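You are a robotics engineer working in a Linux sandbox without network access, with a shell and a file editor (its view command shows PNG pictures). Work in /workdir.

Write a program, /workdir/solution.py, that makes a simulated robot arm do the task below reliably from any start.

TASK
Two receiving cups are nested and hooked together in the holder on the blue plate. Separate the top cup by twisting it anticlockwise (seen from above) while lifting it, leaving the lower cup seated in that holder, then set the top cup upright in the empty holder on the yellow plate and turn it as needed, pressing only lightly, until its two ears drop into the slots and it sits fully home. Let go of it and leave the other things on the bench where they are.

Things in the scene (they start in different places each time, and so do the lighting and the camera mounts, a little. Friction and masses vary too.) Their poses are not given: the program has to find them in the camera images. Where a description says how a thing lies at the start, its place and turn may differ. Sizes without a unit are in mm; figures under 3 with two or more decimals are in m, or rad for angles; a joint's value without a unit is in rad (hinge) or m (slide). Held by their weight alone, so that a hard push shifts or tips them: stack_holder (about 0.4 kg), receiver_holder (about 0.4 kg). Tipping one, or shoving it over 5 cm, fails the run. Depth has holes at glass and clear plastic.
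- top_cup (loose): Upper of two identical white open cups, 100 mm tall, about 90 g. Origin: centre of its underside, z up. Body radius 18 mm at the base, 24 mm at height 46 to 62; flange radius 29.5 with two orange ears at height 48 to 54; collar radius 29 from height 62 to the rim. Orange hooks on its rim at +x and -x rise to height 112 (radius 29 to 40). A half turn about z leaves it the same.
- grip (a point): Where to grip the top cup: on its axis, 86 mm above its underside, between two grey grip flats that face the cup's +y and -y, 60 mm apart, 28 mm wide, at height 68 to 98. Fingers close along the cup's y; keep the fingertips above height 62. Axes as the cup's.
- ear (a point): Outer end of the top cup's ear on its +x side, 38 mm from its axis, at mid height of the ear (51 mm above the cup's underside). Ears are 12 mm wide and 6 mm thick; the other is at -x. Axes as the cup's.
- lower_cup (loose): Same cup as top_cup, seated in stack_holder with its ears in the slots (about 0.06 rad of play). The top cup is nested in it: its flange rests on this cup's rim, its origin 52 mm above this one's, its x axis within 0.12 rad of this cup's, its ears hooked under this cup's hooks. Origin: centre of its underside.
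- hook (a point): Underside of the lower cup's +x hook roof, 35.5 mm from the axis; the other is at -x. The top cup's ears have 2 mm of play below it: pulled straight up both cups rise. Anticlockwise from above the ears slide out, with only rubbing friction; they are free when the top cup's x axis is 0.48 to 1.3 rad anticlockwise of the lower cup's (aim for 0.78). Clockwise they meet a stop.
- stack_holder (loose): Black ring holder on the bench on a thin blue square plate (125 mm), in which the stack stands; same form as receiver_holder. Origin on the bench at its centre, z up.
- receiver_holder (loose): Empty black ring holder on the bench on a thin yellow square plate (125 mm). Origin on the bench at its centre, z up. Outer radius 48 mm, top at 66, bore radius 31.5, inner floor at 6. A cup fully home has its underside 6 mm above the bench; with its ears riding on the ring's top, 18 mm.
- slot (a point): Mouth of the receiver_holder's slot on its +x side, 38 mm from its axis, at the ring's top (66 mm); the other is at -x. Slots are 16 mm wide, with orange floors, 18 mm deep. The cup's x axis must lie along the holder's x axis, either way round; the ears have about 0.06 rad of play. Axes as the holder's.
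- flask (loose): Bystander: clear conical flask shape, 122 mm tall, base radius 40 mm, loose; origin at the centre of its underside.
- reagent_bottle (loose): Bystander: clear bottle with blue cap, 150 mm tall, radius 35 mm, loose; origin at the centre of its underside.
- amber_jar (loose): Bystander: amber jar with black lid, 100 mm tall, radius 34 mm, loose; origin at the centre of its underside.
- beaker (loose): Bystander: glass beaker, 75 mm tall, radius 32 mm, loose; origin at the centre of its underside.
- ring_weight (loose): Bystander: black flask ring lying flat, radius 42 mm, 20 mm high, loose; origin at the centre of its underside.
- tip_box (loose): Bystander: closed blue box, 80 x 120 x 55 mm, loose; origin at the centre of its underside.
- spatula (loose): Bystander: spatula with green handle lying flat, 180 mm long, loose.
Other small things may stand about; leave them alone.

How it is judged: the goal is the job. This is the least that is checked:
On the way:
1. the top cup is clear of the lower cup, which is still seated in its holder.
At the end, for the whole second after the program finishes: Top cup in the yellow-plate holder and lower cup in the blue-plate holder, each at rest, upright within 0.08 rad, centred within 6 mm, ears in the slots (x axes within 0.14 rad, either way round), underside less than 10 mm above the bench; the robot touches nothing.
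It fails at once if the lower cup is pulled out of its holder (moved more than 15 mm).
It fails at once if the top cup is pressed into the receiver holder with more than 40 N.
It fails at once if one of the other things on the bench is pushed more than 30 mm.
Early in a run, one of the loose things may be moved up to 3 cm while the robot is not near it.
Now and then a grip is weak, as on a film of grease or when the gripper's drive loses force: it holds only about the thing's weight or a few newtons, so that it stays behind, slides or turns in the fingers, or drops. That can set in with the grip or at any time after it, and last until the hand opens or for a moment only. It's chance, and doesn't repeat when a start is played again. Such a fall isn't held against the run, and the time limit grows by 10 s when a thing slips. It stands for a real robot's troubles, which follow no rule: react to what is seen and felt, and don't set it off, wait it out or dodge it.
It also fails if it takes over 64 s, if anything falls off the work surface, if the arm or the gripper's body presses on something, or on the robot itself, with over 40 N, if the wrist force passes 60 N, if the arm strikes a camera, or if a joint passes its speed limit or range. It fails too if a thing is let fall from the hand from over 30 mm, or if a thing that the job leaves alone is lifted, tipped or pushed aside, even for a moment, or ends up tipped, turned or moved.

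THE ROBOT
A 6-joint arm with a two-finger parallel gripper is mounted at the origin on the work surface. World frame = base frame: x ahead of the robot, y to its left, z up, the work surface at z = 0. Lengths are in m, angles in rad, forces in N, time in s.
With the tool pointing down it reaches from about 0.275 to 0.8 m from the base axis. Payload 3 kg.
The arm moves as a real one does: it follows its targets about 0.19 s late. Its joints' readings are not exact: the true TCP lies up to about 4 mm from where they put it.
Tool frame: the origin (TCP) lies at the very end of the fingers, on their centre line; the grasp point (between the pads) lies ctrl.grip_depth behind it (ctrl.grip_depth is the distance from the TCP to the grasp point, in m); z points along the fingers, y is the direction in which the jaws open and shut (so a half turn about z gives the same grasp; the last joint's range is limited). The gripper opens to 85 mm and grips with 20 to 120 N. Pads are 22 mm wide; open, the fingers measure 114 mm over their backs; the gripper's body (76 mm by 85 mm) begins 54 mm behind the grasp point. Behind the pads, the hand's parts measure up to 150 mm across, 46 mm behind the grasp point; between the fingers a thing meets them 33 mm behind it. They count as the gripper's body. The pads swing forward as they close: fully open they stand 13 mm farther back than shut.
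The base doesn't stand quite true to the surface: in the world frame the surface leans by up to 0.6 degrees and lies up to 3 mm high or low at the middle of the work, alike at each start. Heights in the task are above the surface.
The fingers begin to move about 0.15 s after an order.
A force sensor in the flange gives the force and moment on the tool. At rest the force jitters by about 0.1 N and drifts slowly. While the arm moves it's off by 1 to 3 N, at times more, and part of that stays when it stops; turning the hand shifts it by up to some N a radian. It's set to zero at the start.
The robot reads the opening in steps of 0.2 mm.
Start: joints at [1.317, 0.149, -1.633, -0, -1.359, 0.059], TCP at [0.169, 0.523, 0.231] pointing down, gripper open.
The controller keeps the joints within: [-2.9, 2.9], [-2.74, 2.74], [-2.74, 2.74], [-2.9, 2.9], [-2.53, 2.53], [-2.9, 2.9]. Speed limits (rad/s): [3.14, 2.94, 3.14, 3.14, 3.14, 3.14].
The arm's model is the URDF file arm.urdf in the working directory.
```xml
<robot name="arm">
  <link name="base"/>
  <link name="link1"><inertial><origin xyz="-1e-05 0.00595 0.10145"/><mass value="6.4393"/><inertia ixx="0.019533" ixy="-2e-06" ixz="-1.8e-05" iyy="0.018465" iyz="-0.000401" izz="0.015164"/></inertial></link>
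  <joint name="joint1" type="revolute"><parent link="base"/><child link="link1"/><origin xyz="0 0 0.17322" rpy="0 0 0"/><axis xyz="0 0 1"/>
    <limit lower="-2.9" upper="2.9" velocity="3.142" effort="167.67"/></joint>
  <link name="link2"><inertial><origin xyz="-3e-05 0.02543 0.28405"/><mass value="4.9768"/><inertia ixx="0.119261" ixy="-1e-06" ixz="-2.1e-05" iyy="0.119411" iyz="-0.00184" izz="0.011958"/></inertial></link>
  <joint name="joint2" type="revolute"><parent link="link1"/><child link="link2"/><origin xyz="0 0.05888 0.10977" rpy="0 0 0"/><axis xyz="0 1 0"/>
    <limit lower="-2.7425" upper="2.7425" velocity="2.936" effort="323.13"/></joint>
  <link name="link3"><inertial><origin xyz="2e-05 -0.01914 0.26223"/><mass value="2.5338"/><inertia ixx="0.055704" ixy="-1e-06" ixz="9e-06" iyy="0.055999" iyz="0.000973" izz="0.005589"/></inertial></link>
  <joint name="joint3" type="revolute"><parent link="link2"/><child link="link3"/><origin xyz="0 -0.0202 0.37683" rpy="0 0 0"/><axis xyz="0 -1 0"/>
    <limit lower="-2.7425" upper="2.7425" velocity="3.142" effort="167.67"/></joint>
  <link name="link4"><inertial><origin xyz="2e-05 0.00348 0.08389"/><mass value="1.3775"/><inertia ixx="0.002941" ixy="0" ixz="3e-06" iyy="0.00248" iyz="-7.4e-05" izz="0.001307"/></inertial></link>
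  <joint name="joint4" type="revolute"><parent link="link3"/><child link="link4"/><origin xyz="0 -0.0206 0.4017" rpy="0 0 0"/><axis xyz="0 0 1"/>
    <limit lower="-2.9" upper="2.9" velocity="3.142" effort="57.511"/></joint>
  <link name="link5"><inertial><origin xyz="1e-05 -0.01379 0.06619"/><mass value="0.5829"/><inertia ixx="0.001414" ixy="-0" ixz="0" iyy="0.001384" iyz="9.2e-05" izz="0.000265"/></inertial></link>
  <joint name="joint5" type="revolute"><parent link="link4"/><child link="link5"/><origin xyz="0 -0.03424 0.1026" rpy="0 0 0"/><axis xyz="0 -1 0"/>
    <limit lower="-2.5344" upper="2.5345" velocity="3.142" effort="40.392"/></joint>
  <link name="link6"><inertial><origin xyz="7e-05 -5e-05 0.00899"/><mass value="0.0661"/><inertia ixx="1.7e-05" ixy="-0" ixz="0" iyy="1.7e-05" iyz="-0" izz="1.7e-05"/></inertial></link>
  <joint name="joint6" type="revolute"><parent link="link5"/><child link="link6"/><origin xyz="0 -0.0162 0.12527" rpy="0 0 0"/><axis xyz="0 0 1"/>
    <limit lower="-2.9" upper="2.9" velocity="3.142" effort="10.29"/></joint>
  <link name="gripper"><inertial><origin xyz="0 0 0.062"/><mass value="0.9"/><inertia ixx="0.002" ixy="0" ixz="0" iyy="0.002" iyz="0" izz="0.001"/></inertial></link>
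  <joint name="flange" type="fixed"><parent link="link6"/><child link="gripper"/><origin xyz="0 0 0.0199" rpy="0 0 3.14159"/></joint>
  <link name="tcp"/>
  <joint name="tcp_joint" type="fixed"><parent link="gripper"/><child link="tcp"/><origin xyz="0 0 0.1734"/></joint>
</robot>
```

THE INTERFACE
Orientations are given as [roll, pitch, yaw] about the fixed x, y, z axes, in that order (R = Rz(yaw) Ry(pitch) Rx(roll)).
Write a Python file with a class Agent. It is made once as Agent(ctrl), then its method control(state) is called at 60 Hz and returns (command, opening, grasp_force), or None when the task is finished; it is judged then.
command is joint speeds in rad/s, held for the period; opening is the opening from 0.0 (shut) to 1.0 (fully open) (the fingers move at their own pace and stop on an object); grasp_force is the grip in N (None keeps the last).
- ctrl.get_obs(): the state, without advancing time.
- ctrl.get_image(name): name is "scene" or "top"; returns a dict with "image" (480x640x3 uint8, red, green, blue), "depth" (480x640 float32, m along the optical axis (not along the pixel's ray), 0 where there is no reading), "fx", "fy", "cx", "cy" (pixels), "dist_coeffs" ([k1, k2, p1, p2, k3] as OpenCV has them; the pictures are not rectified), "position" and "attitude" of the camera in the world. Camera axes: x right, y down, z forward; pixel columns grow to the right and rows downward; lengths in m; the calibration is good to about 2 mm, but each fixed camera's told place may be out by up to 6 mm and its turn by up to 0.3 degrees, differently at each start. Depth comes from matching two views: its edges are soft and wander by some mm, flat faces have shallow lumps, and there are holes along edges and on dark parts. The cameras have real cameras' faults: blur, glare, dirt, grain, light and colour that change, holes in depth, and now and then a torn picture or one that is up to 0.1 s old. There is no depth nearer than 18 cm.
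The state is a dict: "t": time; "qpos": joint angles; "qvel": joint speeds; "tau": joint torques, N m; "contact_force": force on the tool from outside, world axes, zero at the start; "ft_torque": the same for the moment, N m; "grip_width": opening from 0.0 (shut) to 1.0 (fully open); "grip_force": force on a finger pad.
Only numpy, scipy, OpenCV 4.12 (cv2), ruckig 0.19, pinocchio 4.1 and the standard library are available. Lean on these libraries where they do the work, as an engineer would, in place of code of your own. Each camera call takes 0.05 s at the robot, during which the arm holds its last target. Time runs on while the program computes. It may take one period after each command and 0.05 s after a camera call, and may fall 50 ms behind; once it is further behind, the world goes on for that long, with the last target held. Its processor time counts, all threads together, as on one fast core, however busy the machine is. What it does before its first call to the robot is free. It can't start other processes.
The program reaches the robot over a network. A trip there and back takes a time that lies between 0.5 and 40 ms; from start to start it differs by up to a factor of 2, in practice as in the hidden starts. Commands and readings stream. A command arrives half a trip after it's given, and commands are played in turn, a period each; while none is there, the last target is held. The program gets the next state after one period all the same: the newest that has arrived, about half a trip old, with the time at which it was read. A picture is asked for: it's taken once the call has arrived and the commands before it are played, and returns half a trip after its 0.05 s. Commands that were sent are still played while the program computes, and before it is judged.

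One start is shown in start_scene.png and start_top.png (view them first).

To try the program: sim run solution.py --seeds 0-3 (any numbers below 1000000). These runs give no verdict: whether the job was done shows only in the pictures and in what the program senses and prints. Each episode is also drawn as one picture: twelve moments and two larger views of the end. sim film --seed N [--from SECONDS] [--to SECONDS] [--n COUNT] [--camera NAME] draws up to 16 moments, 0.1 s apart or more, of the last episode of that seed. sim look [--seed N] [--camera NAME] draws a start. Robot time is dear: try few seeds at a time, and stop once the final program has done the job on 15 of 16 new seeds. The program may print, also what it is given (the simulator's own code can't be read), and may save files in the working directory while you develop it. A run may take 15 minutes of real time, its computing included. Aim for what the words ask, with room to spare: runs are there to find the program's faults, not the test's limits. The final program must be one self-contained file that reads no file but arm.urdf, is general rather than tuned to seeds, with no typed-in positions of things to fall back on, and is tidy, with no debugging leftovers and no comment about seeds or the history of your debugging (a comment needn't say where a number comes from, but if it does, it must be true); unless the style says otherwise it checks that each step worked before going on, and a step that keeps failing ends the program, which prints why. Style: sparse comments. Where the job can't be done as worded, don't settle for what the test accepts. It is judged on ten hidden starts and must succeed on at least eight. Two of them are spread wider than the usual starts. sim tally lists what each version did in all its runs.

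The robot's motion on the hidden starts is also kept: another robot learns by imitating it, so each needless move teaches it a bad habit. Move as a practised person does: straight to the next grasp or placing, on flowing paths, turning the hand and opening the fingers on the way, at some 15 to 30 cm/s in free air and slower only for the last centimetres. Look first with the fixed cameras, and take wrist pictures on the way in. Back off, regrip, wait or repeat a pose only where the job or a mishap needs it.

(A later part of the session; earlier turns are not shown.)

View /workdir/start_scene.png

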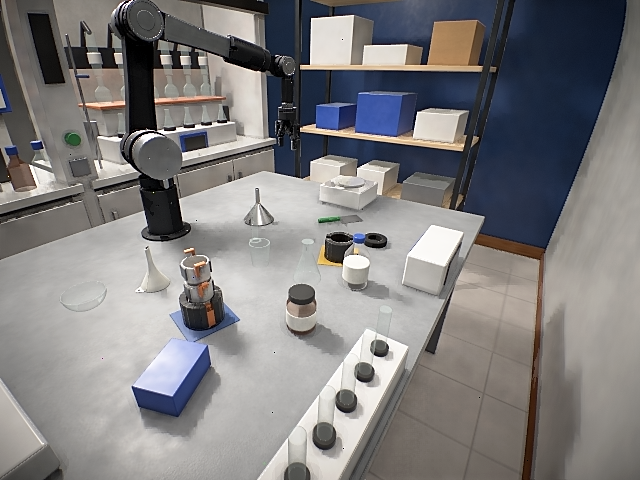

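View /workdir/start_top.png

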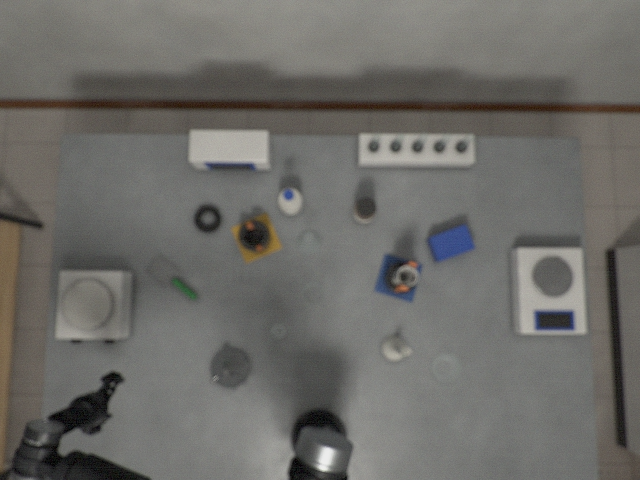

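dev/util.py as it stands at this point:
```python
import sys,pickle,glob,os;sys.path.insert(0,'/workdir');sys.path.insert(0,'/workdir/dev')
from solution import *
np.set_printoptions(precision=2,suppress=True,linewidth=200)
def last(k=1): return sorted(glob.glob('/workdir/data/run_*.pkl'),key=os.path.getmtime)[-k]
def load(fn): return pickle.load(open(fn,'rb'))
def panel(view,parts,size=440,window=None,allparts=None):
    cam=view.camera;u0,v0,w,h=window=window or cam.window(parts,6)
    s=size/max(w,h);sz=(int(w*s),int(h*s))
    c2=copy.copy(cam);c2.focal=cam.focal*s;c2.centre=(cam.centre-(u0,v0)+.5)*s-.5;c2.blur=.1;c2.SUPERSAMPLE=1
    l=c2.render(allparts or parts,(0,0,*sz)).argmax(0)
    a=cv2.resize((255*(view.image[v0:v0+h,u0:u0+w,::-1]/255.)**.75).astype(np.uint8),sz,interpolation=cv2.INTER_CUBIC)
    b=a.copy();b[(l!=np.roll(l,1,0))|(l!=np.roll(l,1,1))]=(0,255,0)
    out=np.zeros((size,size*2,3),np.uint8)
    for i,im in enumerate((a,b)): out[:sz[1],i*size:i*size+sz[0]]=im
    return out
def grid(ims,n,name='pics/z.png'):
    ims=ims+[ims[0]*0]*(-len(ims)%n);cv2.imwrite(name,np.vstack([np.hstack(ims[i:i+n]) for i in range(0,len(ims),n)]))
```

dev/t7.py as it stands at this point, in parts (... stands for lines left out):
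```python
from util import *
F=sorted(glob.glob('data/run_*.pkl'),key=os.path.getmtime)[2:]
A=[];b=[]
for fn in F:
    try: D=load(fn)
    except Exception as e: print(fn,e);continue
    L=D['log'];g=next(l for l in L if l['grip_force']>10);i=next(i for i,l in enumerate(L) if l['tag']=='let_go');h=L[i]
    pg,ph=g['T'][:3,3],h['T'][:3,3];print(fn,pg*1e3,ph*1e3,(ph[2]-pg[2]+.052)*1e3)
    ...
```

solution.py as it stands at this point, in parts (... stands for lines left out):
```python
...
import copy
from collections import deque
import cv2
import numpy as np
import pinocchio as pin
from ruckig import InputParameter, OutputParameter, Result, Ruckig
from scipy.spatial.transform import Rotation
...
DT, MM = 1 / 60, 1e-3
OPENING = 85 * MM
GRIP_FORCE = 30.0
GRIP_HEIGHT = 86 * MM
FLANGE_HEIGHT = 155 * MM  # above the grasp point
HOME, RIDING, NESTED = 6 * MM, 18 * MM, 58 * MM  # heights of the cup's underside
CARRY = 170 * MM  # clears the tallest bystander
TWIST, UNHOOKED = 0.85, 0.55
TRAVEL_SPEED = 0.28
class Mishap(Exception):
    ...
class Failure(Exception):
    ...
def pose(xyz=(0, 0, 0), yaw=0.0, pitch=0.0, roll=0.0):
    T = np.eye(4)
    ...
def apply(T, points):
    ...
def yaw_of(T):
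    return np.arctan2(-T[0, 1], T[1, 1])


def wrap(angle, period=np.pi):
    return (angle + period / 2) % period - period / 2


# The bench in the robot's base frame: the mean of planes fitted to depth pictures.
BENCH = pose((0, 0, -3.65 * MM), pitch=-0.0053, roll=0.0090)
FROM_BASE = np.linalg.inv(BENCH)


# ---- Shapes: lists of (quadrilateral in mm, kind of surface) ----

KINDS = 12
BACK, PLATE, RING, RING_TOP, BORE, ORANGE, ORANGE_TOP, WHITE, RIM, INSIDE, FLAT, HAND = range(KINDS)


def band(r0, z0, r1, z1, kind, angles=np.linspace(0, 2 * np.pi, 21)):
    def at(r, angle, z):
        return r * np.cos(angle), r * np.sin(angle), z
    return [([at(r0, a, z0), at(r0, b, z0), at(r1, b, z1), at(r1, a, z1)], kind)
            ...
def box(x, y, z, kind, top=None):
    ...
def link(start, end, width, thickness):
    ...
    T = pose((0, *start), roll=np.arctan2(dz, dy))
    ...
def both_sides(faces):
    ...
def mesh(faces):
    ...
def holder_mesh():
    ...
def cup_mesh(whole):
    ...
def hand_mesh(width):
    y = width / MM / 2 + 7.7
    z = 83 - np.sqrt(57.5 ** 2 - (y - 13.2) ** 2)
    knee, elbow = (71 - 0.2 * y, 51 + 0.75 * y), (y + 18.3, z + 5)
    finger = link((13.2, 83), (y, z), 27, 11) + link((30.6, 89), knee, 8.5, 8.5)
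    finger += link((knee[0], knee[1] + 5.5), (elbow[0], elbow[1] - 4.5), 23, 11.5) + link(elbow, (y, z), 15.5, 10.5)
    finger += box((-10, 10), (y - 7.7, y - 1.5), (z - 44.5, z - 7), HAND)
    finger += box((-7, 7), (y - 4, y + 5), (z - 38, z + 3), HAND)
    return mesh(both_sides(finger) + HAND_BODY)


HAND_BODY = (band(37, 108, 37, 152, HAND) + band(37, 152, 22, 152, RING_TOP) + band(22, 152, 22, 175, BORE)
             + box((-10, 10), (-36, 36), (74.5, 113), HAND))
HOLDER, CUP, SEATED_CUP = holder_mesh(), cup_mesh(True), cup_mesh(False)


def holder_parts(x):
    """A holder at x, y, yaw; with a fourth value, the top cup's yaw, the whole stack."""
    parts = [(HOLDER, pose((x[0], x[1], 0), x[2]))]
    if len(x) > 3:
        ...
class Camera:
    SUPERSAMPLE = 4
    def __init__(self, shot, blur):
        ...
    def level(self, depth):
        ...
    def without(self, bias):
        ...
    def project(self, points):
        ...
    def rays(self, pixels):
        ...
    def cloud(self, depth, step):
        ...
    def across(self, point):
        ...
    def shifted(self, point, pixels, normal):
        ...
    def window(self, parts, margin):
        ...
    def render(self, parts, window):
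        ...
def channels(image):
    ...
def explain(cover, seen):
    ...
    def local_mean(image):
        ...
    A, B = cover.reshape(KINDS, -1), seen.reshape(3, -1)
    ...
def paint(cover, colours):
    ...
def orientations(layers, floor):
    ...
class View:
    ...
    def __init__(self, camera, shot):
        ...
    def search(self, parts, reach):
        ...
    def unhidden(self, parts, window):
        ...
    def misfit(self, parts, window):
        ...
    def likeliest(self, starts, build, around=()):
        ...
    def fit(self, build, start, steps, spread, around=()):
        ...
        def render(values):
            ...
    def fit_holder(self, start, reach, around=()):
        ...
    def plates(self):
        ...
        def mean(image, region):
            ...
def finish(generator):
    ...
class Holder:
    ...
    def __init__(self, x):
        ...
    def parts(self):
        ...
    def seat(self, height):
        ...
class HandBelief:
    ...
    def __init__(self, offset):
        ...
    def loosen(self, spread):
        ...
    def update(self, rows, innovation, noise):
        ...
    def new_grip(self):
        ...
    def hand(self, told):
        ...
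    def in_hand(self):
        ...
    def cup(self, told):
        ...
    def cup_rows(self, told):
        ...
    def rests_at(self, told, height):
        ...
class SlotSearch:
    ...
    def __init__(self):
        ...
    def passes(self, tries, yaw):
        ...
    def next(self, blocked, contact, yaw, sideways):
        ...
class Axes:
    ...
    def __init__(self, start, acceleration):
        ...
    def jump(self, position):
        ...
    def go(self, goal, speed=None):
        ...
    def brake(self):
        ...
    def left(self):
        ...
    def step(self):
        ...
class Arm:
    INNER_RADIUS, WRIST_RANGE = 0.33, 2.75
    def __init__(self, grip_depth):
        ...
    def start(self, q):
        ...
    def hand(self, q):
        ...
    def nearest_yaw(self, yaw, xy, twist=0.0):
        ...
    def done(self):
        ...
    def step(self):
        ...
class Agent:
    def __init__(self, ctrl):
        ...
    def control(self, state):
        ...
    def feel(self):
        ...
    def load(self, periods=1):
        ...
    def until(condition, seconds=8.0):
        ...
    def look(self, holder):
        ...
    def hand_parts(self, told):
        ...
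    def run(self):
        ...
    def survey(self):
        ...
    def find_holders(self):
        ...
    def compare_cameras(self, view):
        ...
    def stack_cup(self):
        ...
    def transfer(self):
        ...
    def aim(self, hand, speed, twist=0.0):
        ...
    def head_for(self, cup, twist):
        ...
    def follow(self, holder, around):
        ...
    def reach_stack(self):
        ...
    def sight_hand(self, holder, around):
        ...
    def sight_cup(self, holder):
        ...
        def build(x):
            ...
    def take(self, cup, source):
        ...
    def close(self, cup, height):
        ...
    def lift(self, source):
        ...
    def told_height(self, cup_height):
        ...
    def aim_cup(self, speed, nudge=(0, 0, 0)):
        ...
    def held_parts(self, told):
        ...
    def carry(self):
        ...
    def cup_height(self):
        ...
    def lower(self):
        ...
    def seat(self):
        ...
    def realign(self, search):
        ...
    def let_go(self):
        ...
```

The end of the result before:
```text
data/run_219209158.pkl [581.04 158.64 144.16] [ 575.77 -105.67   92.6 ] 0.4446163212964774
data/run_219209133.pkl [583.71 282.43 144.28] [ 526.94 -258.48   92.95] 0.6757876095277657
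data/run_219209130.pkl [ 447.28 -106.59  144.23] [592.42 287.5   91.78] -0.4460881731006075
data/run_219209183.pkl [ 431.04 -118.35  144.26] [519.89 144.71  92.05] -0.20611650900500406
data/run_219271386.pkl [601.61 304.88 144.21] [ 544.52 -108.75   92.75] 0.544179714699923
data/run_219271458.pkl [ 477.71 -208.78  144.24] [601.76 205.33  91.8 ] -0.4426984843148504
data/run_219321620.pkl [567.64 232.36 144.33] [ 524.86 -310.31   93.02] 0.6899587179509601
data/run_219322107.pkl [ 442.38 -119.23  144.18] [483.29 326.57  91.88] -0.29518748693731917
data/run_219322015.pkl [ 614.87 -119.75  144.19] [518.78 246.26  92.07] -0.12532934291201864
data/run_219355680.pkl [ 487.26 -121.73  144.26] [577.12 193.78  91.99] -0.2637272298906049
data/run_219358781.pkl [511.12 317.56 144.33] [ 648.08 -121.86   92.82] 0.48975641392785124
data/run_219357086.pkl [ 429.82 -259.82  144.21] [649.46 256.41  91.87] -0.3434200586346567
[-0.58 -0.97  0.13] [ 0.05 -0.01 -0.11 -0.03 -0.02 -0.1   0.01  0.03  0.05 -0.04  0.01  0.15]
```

```bash
cd /workdir; python3 - <<'E'
s=open('solution.py').read()
s=s.replace("""# The bench in the robot's base frame: the mean of planes fitted to depth pictures.
BENCH = pose((0, 0, -3.65 * MM), pitch=-0.0053, roll=0.0090)""","""# Calibration of the robot's mount: the bench in the base frame, from depth pictures and touches.
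BENCH = pose((0, 0, -3.4 * MM), pitch=-0.0047, roll=0.0080)""")
open('solution.py','w').write(s)
E
cat > dev/batch.py <<'E'
from util import *
from multiprocessing import Pool
arm=Arm(.0187)
def prep(fn):
    D=load(fn);L=D['log'];t=np.array([l['t'] for l in L]);Q=np.array([l['qpos'] for l in L])
    fk=lambda tt:arm.hand(np.array([np.interp(tt,t,q) for q in Q.T]))
    S=D['shots'];top=Camera(S[0],1.6);sc=Camera(S[1],.68);vt=View(top,S[0]);H=[]
    for (x,y,yaw),n in zip(vt.plates(),(4,3)):
        x,_,_=finish(vt.fit_holder([x,y,yaw,yaw][:n],3));w=top.window(holder_parts(x),5);tr=x+np.pi/2*(np.arange(n)>=2)
        if vt.misfit(holder_parts(tr),w)<vt.misfit(holder_parts(x),w): x=finish(vt.fit_holder(tr,1))[0]
        H.append(x)
    rt=finish(View(top,[s for s in S if s['name']=='top'][1]).fit_holder(H[1],13))[0]
    st=finish(View(sc,S[1]).fit_holder(H[0],9))[0]
    sc_shots=[s for s in S if s['name']=='scene']
    rs=finish(View(sc,sc_shots[3]).fit_holder(rt,9))[0]
    g=next(l for l in L if l['grip_force']>10);zg=fk(g['t'])[2,3]
    out=dict(fn=fn,cam=sc,stack_top=H[0],stack=st,recv_top=rt,recv=rs,zg=zg,obs=[])
    for s in sc_shots[2:]:
        i=np.searchsorted(t,s['t']+1e-6);t1=t[min(i+1,len(t)-1)]
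        T=fk(s['t']);vel=(fk(s['t']+.03)[:3,3]-fk(s['t']-.03)[:3,3])/.06
        if np.linalg.norm(vel[:2])>.05: continue
        held=s['w']<.72;at_stack=np.linalg.norm(T[:2,3]-st[:2])<.03
        ctx=holder_parts(st)[:2 if held else 3] if at_stack else holder_parts(rs)+([] if held else [(SEATED_CUP,pose((*rs[:2],HOME),rs[2]))])
        bias=((st-H[0]) if at_stack else (rs-rt))[:2]
        out['obs'].append(dict(shot=dict(image=s['image'],depth=s['depth']),T=T,vel=vel,held=held,at_stack=at_stack,ctx=ctx,w=min(s['w'],1)*OPENING,t=s['t'],gap=t[min(i,len(t)-1)]-s['t'],bias=bias))
    return out
if __name__=='__main__':
    F=sorted(glob.glob('data/run_*.pkl'),key=os.path.getmtime);F=F[:1]+F[2:]
    pickle.dump(Pool(4).map(prep,F),open('data/batch.pkl','wb'))
E
cat > dev/b2.py <<'E'
from util import *
from multiprocessing import Pool
B=load('data/batch.pkl')
def one(r):
    out=[]
    for o in r['obs']:
        sc=r['cam'];v=View(sc,o['shot']);hand=pose((*o['bias']/2,0))@o['T'];HM=hand_mesh(o['w'])
        mid=apply(hand,np.array([0,0,.07]));Ah=sc.across(mid);cup=hand@pose((0,0,NESTED-r['zg']));A=sc.across(hand[:3,3])
        sh,m=v.search([(HM,hand)],6);x0=Ah@sc.shifted(mid,sh,np.cross(*Ah))
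        def build(x): return [(HM,pose(x[:2]@Ah)@hand)]+([(CUP,pose(x[2:4]@A)@cup)] if o['held'] else [])
        x=np.r_[x0,x0[0],x0[1]-.002]
        for i in range(2): x,_=finish(v.fit(build,x,[MM]*4,[5*MM]*4,o['ctx']))
        out.append((x,Ah,A))
    return out
R=Pool(4).map(one,B);pickle.dump(R,open('data/b2.pkl','wb'))
for r,X in zip(B,R):
    print(r['fn'],r['stack'][:2],r['recv'][:2],(r['stack']-r['stack_top'])[:2]*1e3,(r['recv']-r['recv_top'])[:2]*1e3)
    for o,(x,Ah,A) in zip(r['obs'],X): print('   t %.1f gap %.3f'%(o['t'],o['gap']),'stack' if o['at_stack'] else 'recv ','vz %4.0f'%(o['vel'][2]*1e3),(x*1e3).round(1)[:4 if o['held'] else 2],'sin el %.2f %.2f'%(np.hypot(*Ah[1,:2]),np.hypot(*A[1,:2])))
print(np.mean([(r['stack']-r['stack_top'])[:2]*1e3 for r in B],0))
E
export OMP_NUM_THREADS=1 OPENBLAS_NUM_THREADS=1; python3 dev/batch.py; python3 dev/b2.py
```

```text
data/run_218651374.pkl [0.53 0.29] [ 0.62 -0.31] [ 7.19 -5.51] [ 7.59 -0.03]
   t 2.6 gap 0.075 stack vz  -75 [ 0.8 -2.7] sin el 0.22 0.28
   t 3.8 gap 0.067 stack vz    1 [ 1.1 -2.8 -0.9 -3.9] sin el 0.26 0.32
   t 9.4 gap 0.067 recv  vz  -17 [-1.5 -1.5 -1.5 -1.9] sin el 0.51 0.59
   t 11.3 gap 0.067 recv  vz   -0 [-1.5 -1.9 -1.6 -1.6] sin el 0.53 0.61
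data/run_219209158.pkl [0.58 0.16] [ 0.57 -0.1 ] [-6.24  0.91] [-5.73  0.15]
   t 3.0 gap 0.075 stack vz  -76 [-1.5  2.2] sin el 0.29 0.35
   t 4.2 gap 0.067 stack vz    1 [-1.5  3.2 -1.3  0.4] sin el 0.33 0.39
   t 8.3 gap 0.067 recv  vz  -20 [-2.1  2.6 -1.8  1.5] sin el 0.44 0.51
   t 12.2 gap 0.067 recv  vz   66 [-2.   2.1] sin el 0.41 0.49
data/run_219209133.pkl [0.58 0.28] [ 0.52 -0.26] [-6.07  3.97] [-1.85 -1.48]
   t 2.8 gap 0.067 stack vz  -77 [-3.3  2.5] sin el 0.26 0.32
   t 4.0 gap 0.075 stack vz    1 [-2.5  2.9 -3.7  0.8] sin el 0.30 0.36
   t 9.1 gap 0.067 recv  vz  -20 [-2.4  3.8 -2.   3.3] sin el 0.48 0.56
   t 12.9 gap 0.067 recv  vz   65 [-2.5  3.9] sin el 0.45 0.53
data/run_219209130.pkl [ 0.45 -0.11] [0.59 0.28] [ 5.54 -3.97] [ 0.98 -5.7 ]
   t 3.6 gap 0.067 stack vz  -73 [-2.5  0.1] sin el 0.33 0.40
   t 4.8 gap 0.067 stack vz    1 [-2.6  1.1 -2.9 -0.3] sin el 0.37 0.44
   t 9.5 gap 0.067 recv  vz  -20 [-1.4 -0.7 -1.7 -2.6] sin el 0.31 0.37
   t 13.5 gap 0.067 recv  vz   70 [-1.4 -1.6] sin el 0.28 0.34
data/run_219209183.pkl [ 0.43 -0.12] [0.51 0.15] [-0.8   1.42] [-1.51  1.3 ]
   t 3.6 gap 0.067 stack vz  -73 [-2.7  3.2] sin el 0.33 0.40
   t 4.8 gap 0.075 stack vz    1 [-2.7  3.9 -0.6  1.7] sin el 0.37 0.44
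   t 9.0 gap 0.067 recv  vz  -20 [-3.6  2.6 -4.6  1.5] sin el 0.34 0.40
   t 13.0 gap 0.067 recv  vz   69 [-3.8  1.5] sin el 0.31 0.38
data/run_219271386.pkl [0.6 0.3] [ 0.54 -0.11] [ 2.33 -5.22] [ 3.47 -3.24]
   t 2.8 gap 0.067 stack vz  -77 [-3.8  2.8] sin el 0.25 0.32
   t 4.0 gap 0.067 stack vz    0 [-3.4  3.4 -3.9  0.6] sin el 0.29 0.35
   t 8.7 gap 0.067 recv  vz  -20 [-3.1  3.1 -3.3  1.6] sin el 0.44 0.51
   t 12.6 gap 0.067 recv  vz   67 [-3.1  2.6] sin el 0.41 0.48
data/run_219271458.pkl [ 0.48 -0.21] [0.6 0.2] [7.11 0.09] [ 9.37 -0.56]
   t 3.9 gap 0.067 stack vz  -67 [-3.3  0.9] sin el 0.34 0.42
   t 5.1 gap 0.075 stack vz    1 [-3.5  1.7 -1.8  0.4] sin el 0.39 0.47
   t 9.8 gap 0.067 recv  vz  -20 [-4.6  0.1 -3.7 -1.6] sin el 0.31 0.37
   t 11.7 gap 0.067 recv  vz    0 [-4.6  0.3 -3.7 -1.8] sin el 0.33 0.39
   t 16.8 gap 0.067 recv  vz   69 [-4.9 -0.6] sin el 0.28 0.35
data/run_219321620.pkl [0.57 0.23] [ 0.52 -0.31] [1.32 6.24] [2.46 6.62]
   t 2.9 gap 0.067 stack vz  -77 [-1.9  1.5] sin el 0.26 0.32
   t 4.1 gap 0.067 stack vz    1 [-1.4  1.1 -3.6 -0. ] sin el 0.30 0.36
   t 9.3 gap 0.067 recv  vz  -20 [-2.9  3.2 -4.5  2.6] sin el 0.50 0.58
   t 13.1 gap 0.067 recv  vz   65 [-2.9  2.5] sin el 0.47 0.55
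data/run_219322107.pkl [ 0.44 -0.12] [0.48 0.33] [-0.24  2.93] [-0.66  2.42]
   t 3.6 gap 0.067 stack vz  -72 [-1.7  2.3] sin el 0.35 0.42
   t 4.8 gap 0.075 stack vz    1 [-1.8  2.6 -0.7  0.8] sin el 0.40 0.46
   t 9.6 gap 0.067 recv  vz  -20 [-1.2  1.9 -4.   0.5] sin el 0.30 0.36
   t 13.6 gap 0.067 recv  vz   69 [-1.3  1.1] sin el 0.28 0.34
data/run_219322015.pkl [ 0.61 -0.12] [0.51 0.24] [-10.04  -2.8 ] [-11.45  -1.11]
   t 3.9 gap 0.075 stack vz  -62 [-1.5  3.4] sin el 0.37 0.45
   t 5.0 gap 0.067 stack vz    1 [-1.6  3.4 -1.8  1.2] sin el 0.42 0.50
   t 9.6 gap 0.067 recv  vz  -20 [-1.   3.3 -1.2 -0.7] sin el 0.30 0.36
   t 11.4 gap 0.067 recv  vz    0 [-0.9  2.7 -1.4 -0.6] sin el 0.32 0.38
   t 16.6 gap 0.067 recv  vz   68 [-0.6  2. ] sin el 0.28 0.34
data/run_219355680.pkl [ 0.48 -0.12] [0.57 0.19] [-1.21 -3.76] [-2.22 -3.37]
   t 3.7 gap 0.067 stack vz  -70 [-2.3  0.8] sin el 0.34 0.42
   t 4.8 gap 0.067 stack vz    1 [-2.3  1.8 -0.9  0.1] sin el 0.39 0.46
   t 9.2 gap 0.067 recv  vz  -20 [-3.5 -0.6 -3.5 -1.1] sin el 0.33 0.39
   t 13.3 gap 0.067 recv  vz   70 [-3.2 -0.9] sin el 0.31 0.37
data/run_219358781.pkl [0.51 0.31] [ 0.62 -0.14] [-1.99 -4.22] [-4.28 -3.72]
   t 2.6 gap 0.067 stack vz  -76 [-0.2  0.7] sin el 0.23 0.29
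   t 3.8 gap 0.075 stack vz    1 [ 0.2 -0.3 -1.8 -0.7] sin el 0.26 0.32
   t 8.9 gap 0.067 recv  vz  -20 [-1.5  1.2 -4.   0.3] sin el 0.45 0.52
   t 12.8 gap 0.067 recv  vz   67 [-1.7  0.4] sin el 0.42 0.49
data/run_219357086.pkl [ 0.43 -0.26] [0.65 0.26] [ 1.11 -5.78] [ 3.32 -4.57]
   t 4.1 gap 0.067 stack vz  -63 [-1.5  3.5] sin el 0.35 0.43
   t 5.3 gap 0.067 stack vz    0 [-1.4  5.5  1.8  3.5] sin el 0.40 0.48
   t 10.5 gap 0.067 recv  vz  -20 [-6.3  3.3 -4.2  0.9] sin el 0.32 0.38
   t 12.6 gap 0.067 recv  vz    0 [-6.6  3.4 -4.1  1.3] sin el 0.34 0.40
   t 15.7 gap 0.067 recv  vz    0 [-6.4  3.5 -4.1  1.6] sin el 0.34 0.39
   t 20.9 gap 0.067 recv  vz   66 [-6.5  3. ] sin el 0.29 0.35
[-0.15 -1.21]
```

```bash
cd /workdir; cat > dev/shape3.py <<'E'
from util import *
import solution
from multiprocessing import Pool
solution.KINDS=13;PAD=12
B=load('data/batch.pkl');R=load('data/b2.pkl')
def hand(p,width):
    y = width / MM / 2 + 7.7
    z = 83 - np.sqrt(57.5 ** 2 - (y - 13.2) ** 2)
    k=(y-37.3)/12.9
    knee, elbow = (p['ky']+k*p['kk'], p['kz']+k*p['kq']), (y + p['ey'], z + p['ez'])
    f = link((13.2, 83), (y, z), p['w1'], p['t1']) + link((30.6, 89), knee, p['w2'], p['t2'])
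    f += link((knee[0], knee[1] + p['ke']), (elbow[0], elbow[1] - p['ee']), p['w3'], p['t3']) + link(elbow, (y, z), p['w4'], p['t4'])
    f += box((-p['pw'], p['pw']), (y - 7.7, y + p['pt']), (z - p['pl'], z - 7), PAD)
    f += box((-p['qw'], p['qw']), (y - 2, y + p['qt']), (z - p['ql'], z + 3), HAND)
    body = (band(p['r'], p['z0'], p['r'], p['z1'], HAND) + band(p['r'], p['z1'], p['r2'], p['z1'], RING_TOP) + band(p['r2'], p['z1'], p['r2'], p['z2'], BORE)
             + box((-p['bx'], p['bx']), (-p['by'], p['by']), (p['bz'], p['z0']+5), HAND))
    return mesh(both_sides(f)+body)
P=dict(ky=62,kz=78,kk=0,kq=11,ey=18.3,ez=5,w1=30,t1=11,w2=12,t2=8.5,ke=5.5,ee=4.5,w3=23,t3=11.5,w4=15.5,t4=10.5,pw=10,pt=-1.5,pl=44.5,qw=7,qt=5,ql=38,r=37,z0=108,z1=152,r2=22,z2=168,bx=13,by=36,bz=74.5)
D=[(r,o,x) for r,X in zip(B,R) for o,x in zip(r['obs'],X)][::2]
def builder(HM,i):
    r,o,(x,Ah,A)=D[i];h=pose((*o['bias']/2,0))@o['T'];cup=h@pose((0,0,NESTED-r['zg']))
    return lambda x:[(HM,pose(x[:2]@Ah)@h)]+([(CUP,pose(x[2:4]@A)@cup)] if o['held'] else [])
W=[D[i][0]['cam'].window(builder(hand(P,D[i][1]['w']),i)(D[i][2][0])[:1],5) for i in range(len(D))]
def cost(a):
    p,X=a
    return sum(View(r['cam'],o['shot']).misfit(builder(hand(p,o['w']),i)(X[i])+o['ctx'],W[i]) for i,(r,o,_) in enumerate(D))
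def refit(a):
    p,i,x=a;r,o,_=D[i]
    return finish(View(r['cam'],o['shot']).fit(builder(hand(p,o['w']),i),x,[MM]*4,[5*MM]*4,o['ctx']))[0]
X=[d[2][0] for d in D]
with Pool(4) as pool:
    for it in range(5):
        for k in P:
            h=(1.5,1.5,1,1,.5)[it];ds=np.array([-2,-1,0,1,2] if it else [-3,-2,-1,0,1,2,3,4])*h
            c=pool.map(cost,[({**P,k:P[k]+d},X) for d in ds]);P[k]=round(float(P[k]+ds[np.argmin(c)]),3)
        X=pool.map(refit,[(P,i,x) for i,x in enumerate(X)]);print(min(c),np.mean(np.array(X)-[d[2][0] for d in D],0)*1e3)
print(P)
grid([panel(View(r['cam'],o['shot']),builder(hand(P,o['w']),i)(X[i]),300) for i,(r,o,_) in list(enumerate(D))[:15]],3)
E
export OMP_NUM_THREADS=1 OPENBLAS_NUM_THREADS=1; time python3 dev/shape3.py
```

View /workdir/pics/z.png

```text
663019.75 [-0.03 -0.2   0.05  0.02]
662591.06 [-0.03 -0.28  0.05  0.02]
662526.5 [-0.03 -0.26  0.05  0.02]
662558.94 [-0.03 -0.25  0.05  0.03]
661906.6 [-0.05 -0.36  0.05  0.03]
{'ky': 61.0, 'kz': 78.0, 'kk': 0.0, 'kq': 9.0, 'ey': 17.8, 'ez': 6.5, 'w1': 28.5, 't1': 10.5, 'w2': 13.0, 't2': 7.0, 'ke': 7.5, 'ee': 4.5, 'w3': 23.0, 't3': 11.0, 'w4': 16.0, 't4': 11.0, 'pw': 9.5, 'pt': -1.0, 'pl': 44.0, 'qw': 7.0, 'qt': 5.0, 'ql': 36.5, 'r': 37.0, 'z0': 108.0, 'z1': 152.0, 'r2': 22.5, 'z2': 169.5, 'bx': 9.0, 'by': 35.5, 'bz': 74.0}

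real	1m12.479s
user	3m38.717s
sys	0m0.668s
```

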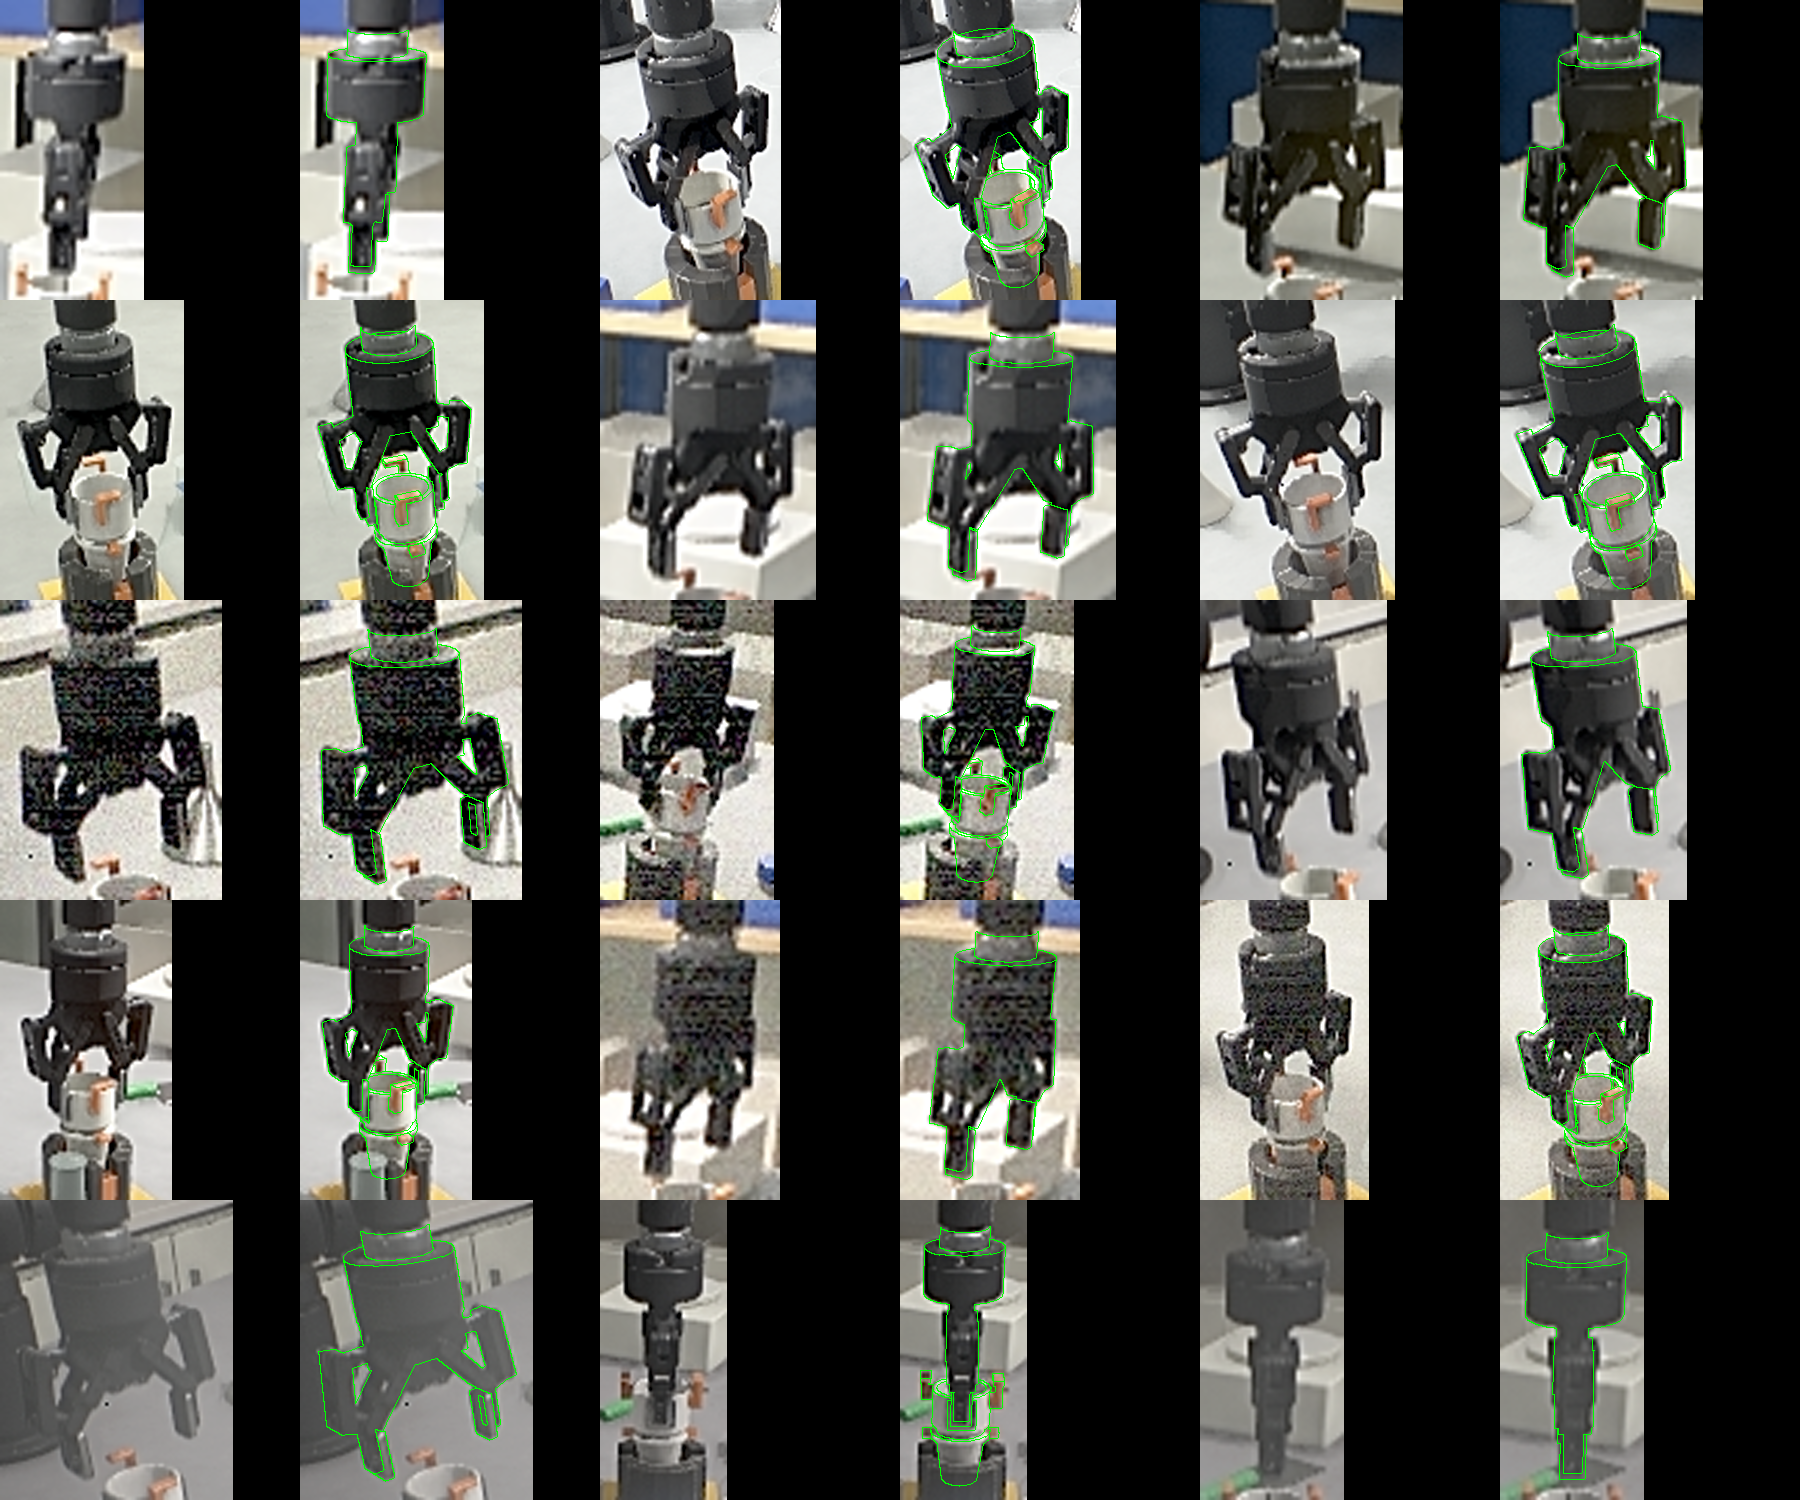

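```bash
cd /workdir; python3 - <<'E'
s=open('solution.py').read()
a=s.index("    knee, elbow =");b=s.index("HOLDER, CUP, SEATED_CUP =")
s=s[:a]+'''    knee, elbow = (61, 52 + 0.7 * y), (y + 17.8, z + 6.5)
    finger = link((13.2, 83), (y, z), 28.5, 10.5) + link((30.6, 89), knee, 13, 7)
    finger += link((knee[0], knee[1] + 7.5), (elbow[0], elbow[1] - 4.5), 23, 11) + link(elbow, (y, z), 16, 11)
    finger += box((-9.5, 9.5), (y - 7.7, y - 1), (z - 44, z - 7), PAD)
    finger += box((-7, 7), (y - 2, y + 5), (z - 36.5, z + 3), HAND)
    return mesh(both_sides(finger) + HAND_BODY)


HAND_BODY = (band(37, 108, 37, 152, HAND) + band(37, 152, 22.5, 152, RING_TOP) + band(22.5, 152, 22.5, 169.5, BORE)
             + box((-9, 9), (-35.5, 35.5), (74, 113), HAND))
'''+s[b:]
s=s.replace("KINDS = 12","KINDS = 13").replace("FLAT, HAND = range","FLAT, HAND, PAD = range")
open('solution.py','w').write(s)
s=open('dev/batch.py').read()
s=s.replace("sc_shots[3]).fit_holder(rt,9)","sc_shots[5]).fit_holder(rt,20)").replace("    g=next(","    if np.linalg.norm(rs[:2]-rt[:2])>.02: rt=rs-(st-H[0])[:3]\n    g=next(")
s=s.replace("    return out\n","""    Z=np.array([l['T'][2,3] for l in L]);out['tries']=[]
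    i=next(i for i,l in enumerate(L) if l['tag']=='carry')
    while i<len(L)-1:
        i+=1
        if Z[i-1]>=.1048>Z[i]:
            j=min(i+50,len(L)-1);M=np.array([l['ft_torque'] for l in L[i:j]])-np.mean([l['ft_torque'] for l in L[i-10:i]],0);k=np.argmax(np.linalg.norm(M,axis=1))
            out['tries'].append((t[i],arm.hand(Q[i+3]),Z[i:j].min()<.1015,M[k]));i=j
    return out
""")
open('dev/batch.py','w').write(s)
E
cat > dev/b3.py <<'E'
from util import *
B=load('data/batch.pkl');R=load('data/b2.pkl')
print('hand-cup vertical',np.mean([x[1]-x[3] for r,X in zip(B,R) for o,(x,_,_) in zip(r['obs'],X) if o['held']])*1e3)
def est(r,X,rz,sz,hv,cv,pv,upto):
    b=HandBelief((0,0));b.mean[2]=rz;b.covariance[2,2]=sz**2;stage=0;bs=(r['stack']-r['stack_top'])[:2]
    for o,(x,Ah,A) in zip(r['obs'],X):
        if o['t']>upto: break
        if o['held'] and stage==0:
            stage=1;b.new_grip();b.update([0,0,1,0,1,0],NESTED+.086-r['zg']-b.mean[2],1e-8)
        if not o['at_stack'] and stage==1:
            stage=2;b.loosen([pv,pv,.15*MM,.3*MM,.1*MM,0]);b.mean[:2]+=(o['bias']-bs)/2
        Hh=np.c_[Ah,np.zeros((2,3))];b.update(Hh,x[:2]-Hh@b.mean,np.diag([.5*MM,hv+.02*abs(o['vel'][2])])**2)
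        if o['held']:
            Hc=A@b.cup_rows(o['T']);b.update(Hc,x[2:]+A[:,2]*(NESTED+.086-r['zg'])-Hc@b.mean,np.diag([.5*MM,cv])**2)
        last=o;Al=A
    return b,last,Al
for r,X in zip(B,R):
    for t,T,ok,M in r['tries']:
        row=[]
        for p in ((1.2*MM,2*MM,1.5*MM,1*MM,1.3*MM),(1.2*MM,.6*MM,.7*MM,1*MM,1.3*MM),(1.2*MM,.3*MM,.4*MM,3*MM,3*MM),(1.2*MM,3*MM,3*MM,.5*MM,3*MM),(1.2*MM,.6*MM,.7*MM,1*MM,.6*MM)):
            b,o,A=est(r,X,*p,r['tries'][0][0]);d=b.cup(T)[:2,3]+o['bias']/2-r['recv'][:2];S=np.array([A[0,:2],[-A[0,1],A[0,0]]]);row.append((S@d*1e3).round(1))
        print(r['fn'][-9:-4],'%5.2f'%r['recv'][1],'in   ' if ok else 'BLOCK',*row,'rub(side,away) force',(S@np.array([-M[1],M[0]])/.19).round(1))
E
export OMP_NUM_THREADS=1 OPENBLAS_NUM_THREADS=1; python3 dev/batch.py; python3 dev/b2.py >/dev/null; python3 dev/b3.py
```

```text
hand-cup vertical 1.1359833735014186
51374 -0.31 BLOCK [-0.1 -0.2] [-0.1 -0.3] [-0.2  0.2] [-0.2 -0.4] [ 0.  -0.9] rub(side,away) force [ 0.7 -1.7]
09158 -0.10 in    [ 0.1 -1.1] [ 0.2 -0.3] [0.1 1.3] [ 0.1 -0.5] [ 0.3 -0.5] rub(side,away) force [0.1 0.1]
09133 -0.26 in    [ 1.5 -0.9] [ 1.6 -0.3] [1.6 1.2] [1.5 1. ] [ 1.7 -1.2] rub(side,away) force [0.5 0.5]
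09130  0.28 in    [ 1.3 -1.7] [ 1.2 -1. ] [1.2 0.6] [ 1.3 -3.5] [ 1.2 -1.8] rub(side,away) force [-0.4  0.2]
09183  0.15 in    [ 0.6 -0.4] [0.6 0.5] [0.6 2.6] [ 0.6 -0.6] [0.5 0.3] rub(side,away) force [ 0.  -0.1]
71386 -0.11 in    [-0.  -0.4] [0.  0.4] [-0.1  2.2] [-0.1 -0.2] [ 0.1 -0.1] rub(side,away) force [-0.7 -0.4]
71458  0.20 BLOCK [ 0.9 -0.6] [ 0.9 -0.3] [0.8 0.3] [ 0.8 -2.6] [1.  0.9] rub(side,away) force [-2.5  0. ]
71458  0.20 in    [1.  2.2] [1.1 2.5] [1.  3.1] [1.  0.2] [1.2 3.7] rub(side,away) force [ 0.1 -0.1]
21620 -0.31 in    [ 0.2 -0.2] [0.3 0.3] [0.2 1.9] [0.2 1. ] [ 0.3 -1. ] rub(side,away) force [-0.5 -0.8]
22107  0.33 in    [ 0.6 -0.5] [0.6 0.4] [0.4 2.9] [ 0.7 -2.2] [0.5 0. ] rub(side,away) force [-0.5 -0.2]
22015  0.24 BLOCK [ 0.6 -0.7] [0.6 1.1] [0.6 6.1] [ 0.6 -2.9] [0.4 1.1] rub(side,away) force [-1.5 -0.3]
22015  0.24 in    [0.4 1.8] [0.4 3.7] [0.5 8.7] [ 0.5 -0.4] [0.3 3.7] rub(side,away) force [-0.   0.1]
55680  0.19 in    [ 1.  -2.6] [ 1.  -2.3] [ 0.9 -2.2] [ 1.  -5.1] [ 1.1 -1.3] rub(side,away) force [0.4 1.5]
58781 -0.12 in    [ 1.7 -1.4] [ 1.8 -0.5] [0.8 1.8] [ 0.9 -0.7] [ 4.2 -3.6] rub(side,away) force [0.1 0.1]
57086  0.26 BLOCK [1.2 1.1] [1.1 1.6] [1.1 3.8] [ 1.  -1.1] [1.3 2.9] rub(side,away) force [-0.6  2.4]
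57086  0.26 BLOCK [ 0.5 -0.5] [0.5 0.1] [0.4 2.2] [ 0.3 -2.6] [0.6 1.4] rub(side,away) force [-2. -0.]
57086  0.26 in    [0.6 2.4] [0.6 3. ] [0.5 5.1] [0.5 0.2] [0.7 4.2] rub(side,away) force [-0.   0.1]
```

```bash
cd /workdir; cat > dev/b4.py <<'E'
from util import *
B=load('data/batch.pkl');R=load('data/b2.pkl');arm=Arm(.0187);ims=[]
for r,X in zip(B,R):
    D=load(r['fn']);top=Camera(D['shots'][0],1.6);s=[s for s in D['shots'] if s['name']=='top'][1];v=View(top,s)
    o,(x,Ah,A)=r['obs'][1],X[1];hand=pose((0,0,.0012))@o['T'];cup=o['T']@pose((0,0,NESTED-r['zg']));HM=hand_mesh(s['w']*OPENING)
    parts=[(HM,pose((*-o['bias']/2,0))@hand),(CUP,pose((*-o['bias']/2,0))@cup)]
    u,vv=top.project(hand[:3,3]+(0,0,.08)).astype(int)
    ims.append(panel(v,parts+holder_parts(r['stack_top'])[:2],300,(u-48,vv-48,96,96)))
grid(ims,3)
E
python3 dev/b4.py
```

View /workdir/pics/z.png

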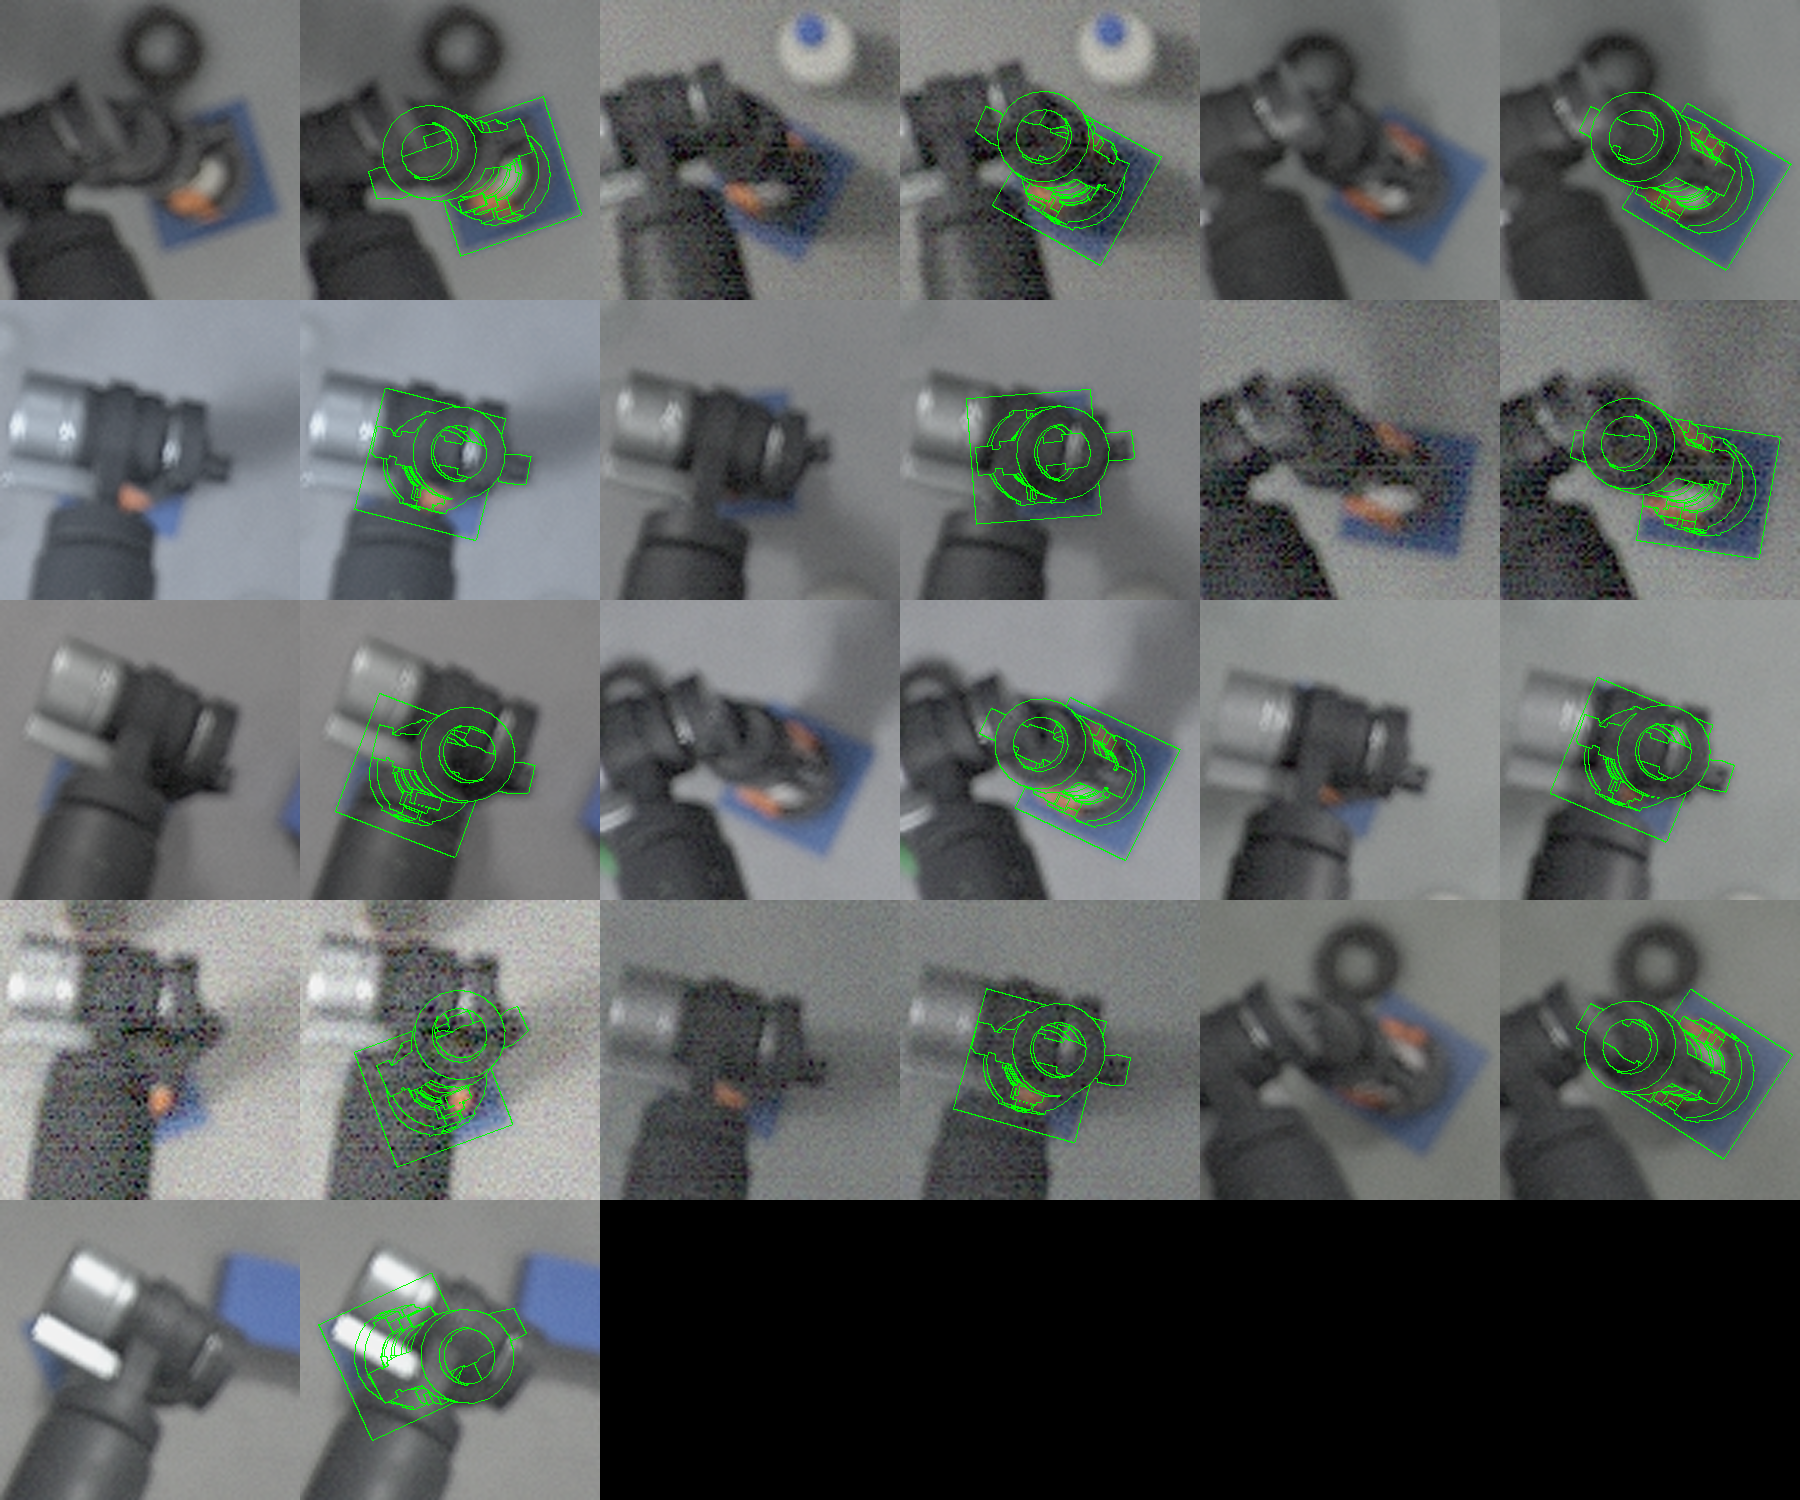

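```bash
cd /workdir; cat > dev/b4.py <<'E'
from util import *
B=load('data/batch.pkl');R=load('data/b2.pkl');arm=Arm(.0187);ims=[]
ARM=mesh(band(28,169,28,290,HAND))
for r,X in zip(B,R):
    if r['stack'][1]<0: continue
    D=load(r['fn']);top=Camera(D['shots'][0],1.6);s=[s for s in D['shots'] if s['name']=='top'][1];v=View(top,s)
    o,(x,Ah,A)=r['obs'][1],X[1];hand=pose((*-o['bias']/2,.0012))@o['T'];cup=pose((*-o['bias']/2,0))@o['T']@pose((0,0,NESTED-r['zg']));HM=hand_mesh(.06)
    S=np.array([A[0,:2],[-A[0,1],A[0,0]]]);ctx=holder_parts(r['stack_top'])[:2]
    def build(y): return [(HM,pose((*y[:2],0))@hand),(ARM,pose((*y[:2],0))@hand),(CUP,pose((*y[2:4],0))@cup)]
    y=np.zeros(4)
    for i in range(2): y,c=finish(v.fit(build,y,[MM]*4,[5*MM]*4,ctx))
    print(r['stack'][:2],'top hand',S@y[:2]*1e3,'top cup',S@y[2:]*1e3,np.sqrt(np.diag(c))*1e3,'| scene hand',np.array([x[0],(x[1]-.0012)/np.hypot(*Ah[1,:2])])*1e3,'cup',np.array([x[2],x[3]/np.hypot(*A[1,:2])])*1e3)
E
python3 dev/b4.py
```

```text
[0.53 0.29] top hand [ 1.45 -9.67] top cup [-0.57 -9.82] [0.17 0.21 0.13 0.17] | scene hand [  0.95 -15.75] cup [ -0.91 -12.49]
[0.58 0.16] top hand [-0.25  0.26] top cup [0.42 1.18] [0.28 0.3  0.49 0.44] | scene hand [-1.56  4.1 ] cup [-1.89  1.41]
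[0.58 0.28] top hand [-1.5   1.45] top cup [-6.84 -1.44] [0.19 0.28 0.15 0.23] | scene hand [-2.89  3.74] cup [-3.57  2.31]
[0.6 0.3] top hand [-1.09  2.19] top cup [-4.98 -0.04] [0.34 0.41 0.2  0.31] | scene hand [-3.9   2.36] cup [-3.86  1.72]
[0.57 0.23] top hand [-0.64 -2.49] top cup [-3.28 -1.12] [0.14 0.18 0.18 0.27] | scene hand [-1.59 -2.83] cup [-3.41  0.26]
[0.51 0.31] top hand [-1.61 -2.5 ] top cup [-1.61 -0.77] [0.15 0.26 0.12 0.26] | scene hand [ 0.24 -6.19] cup [-1.84 -2.89]
```

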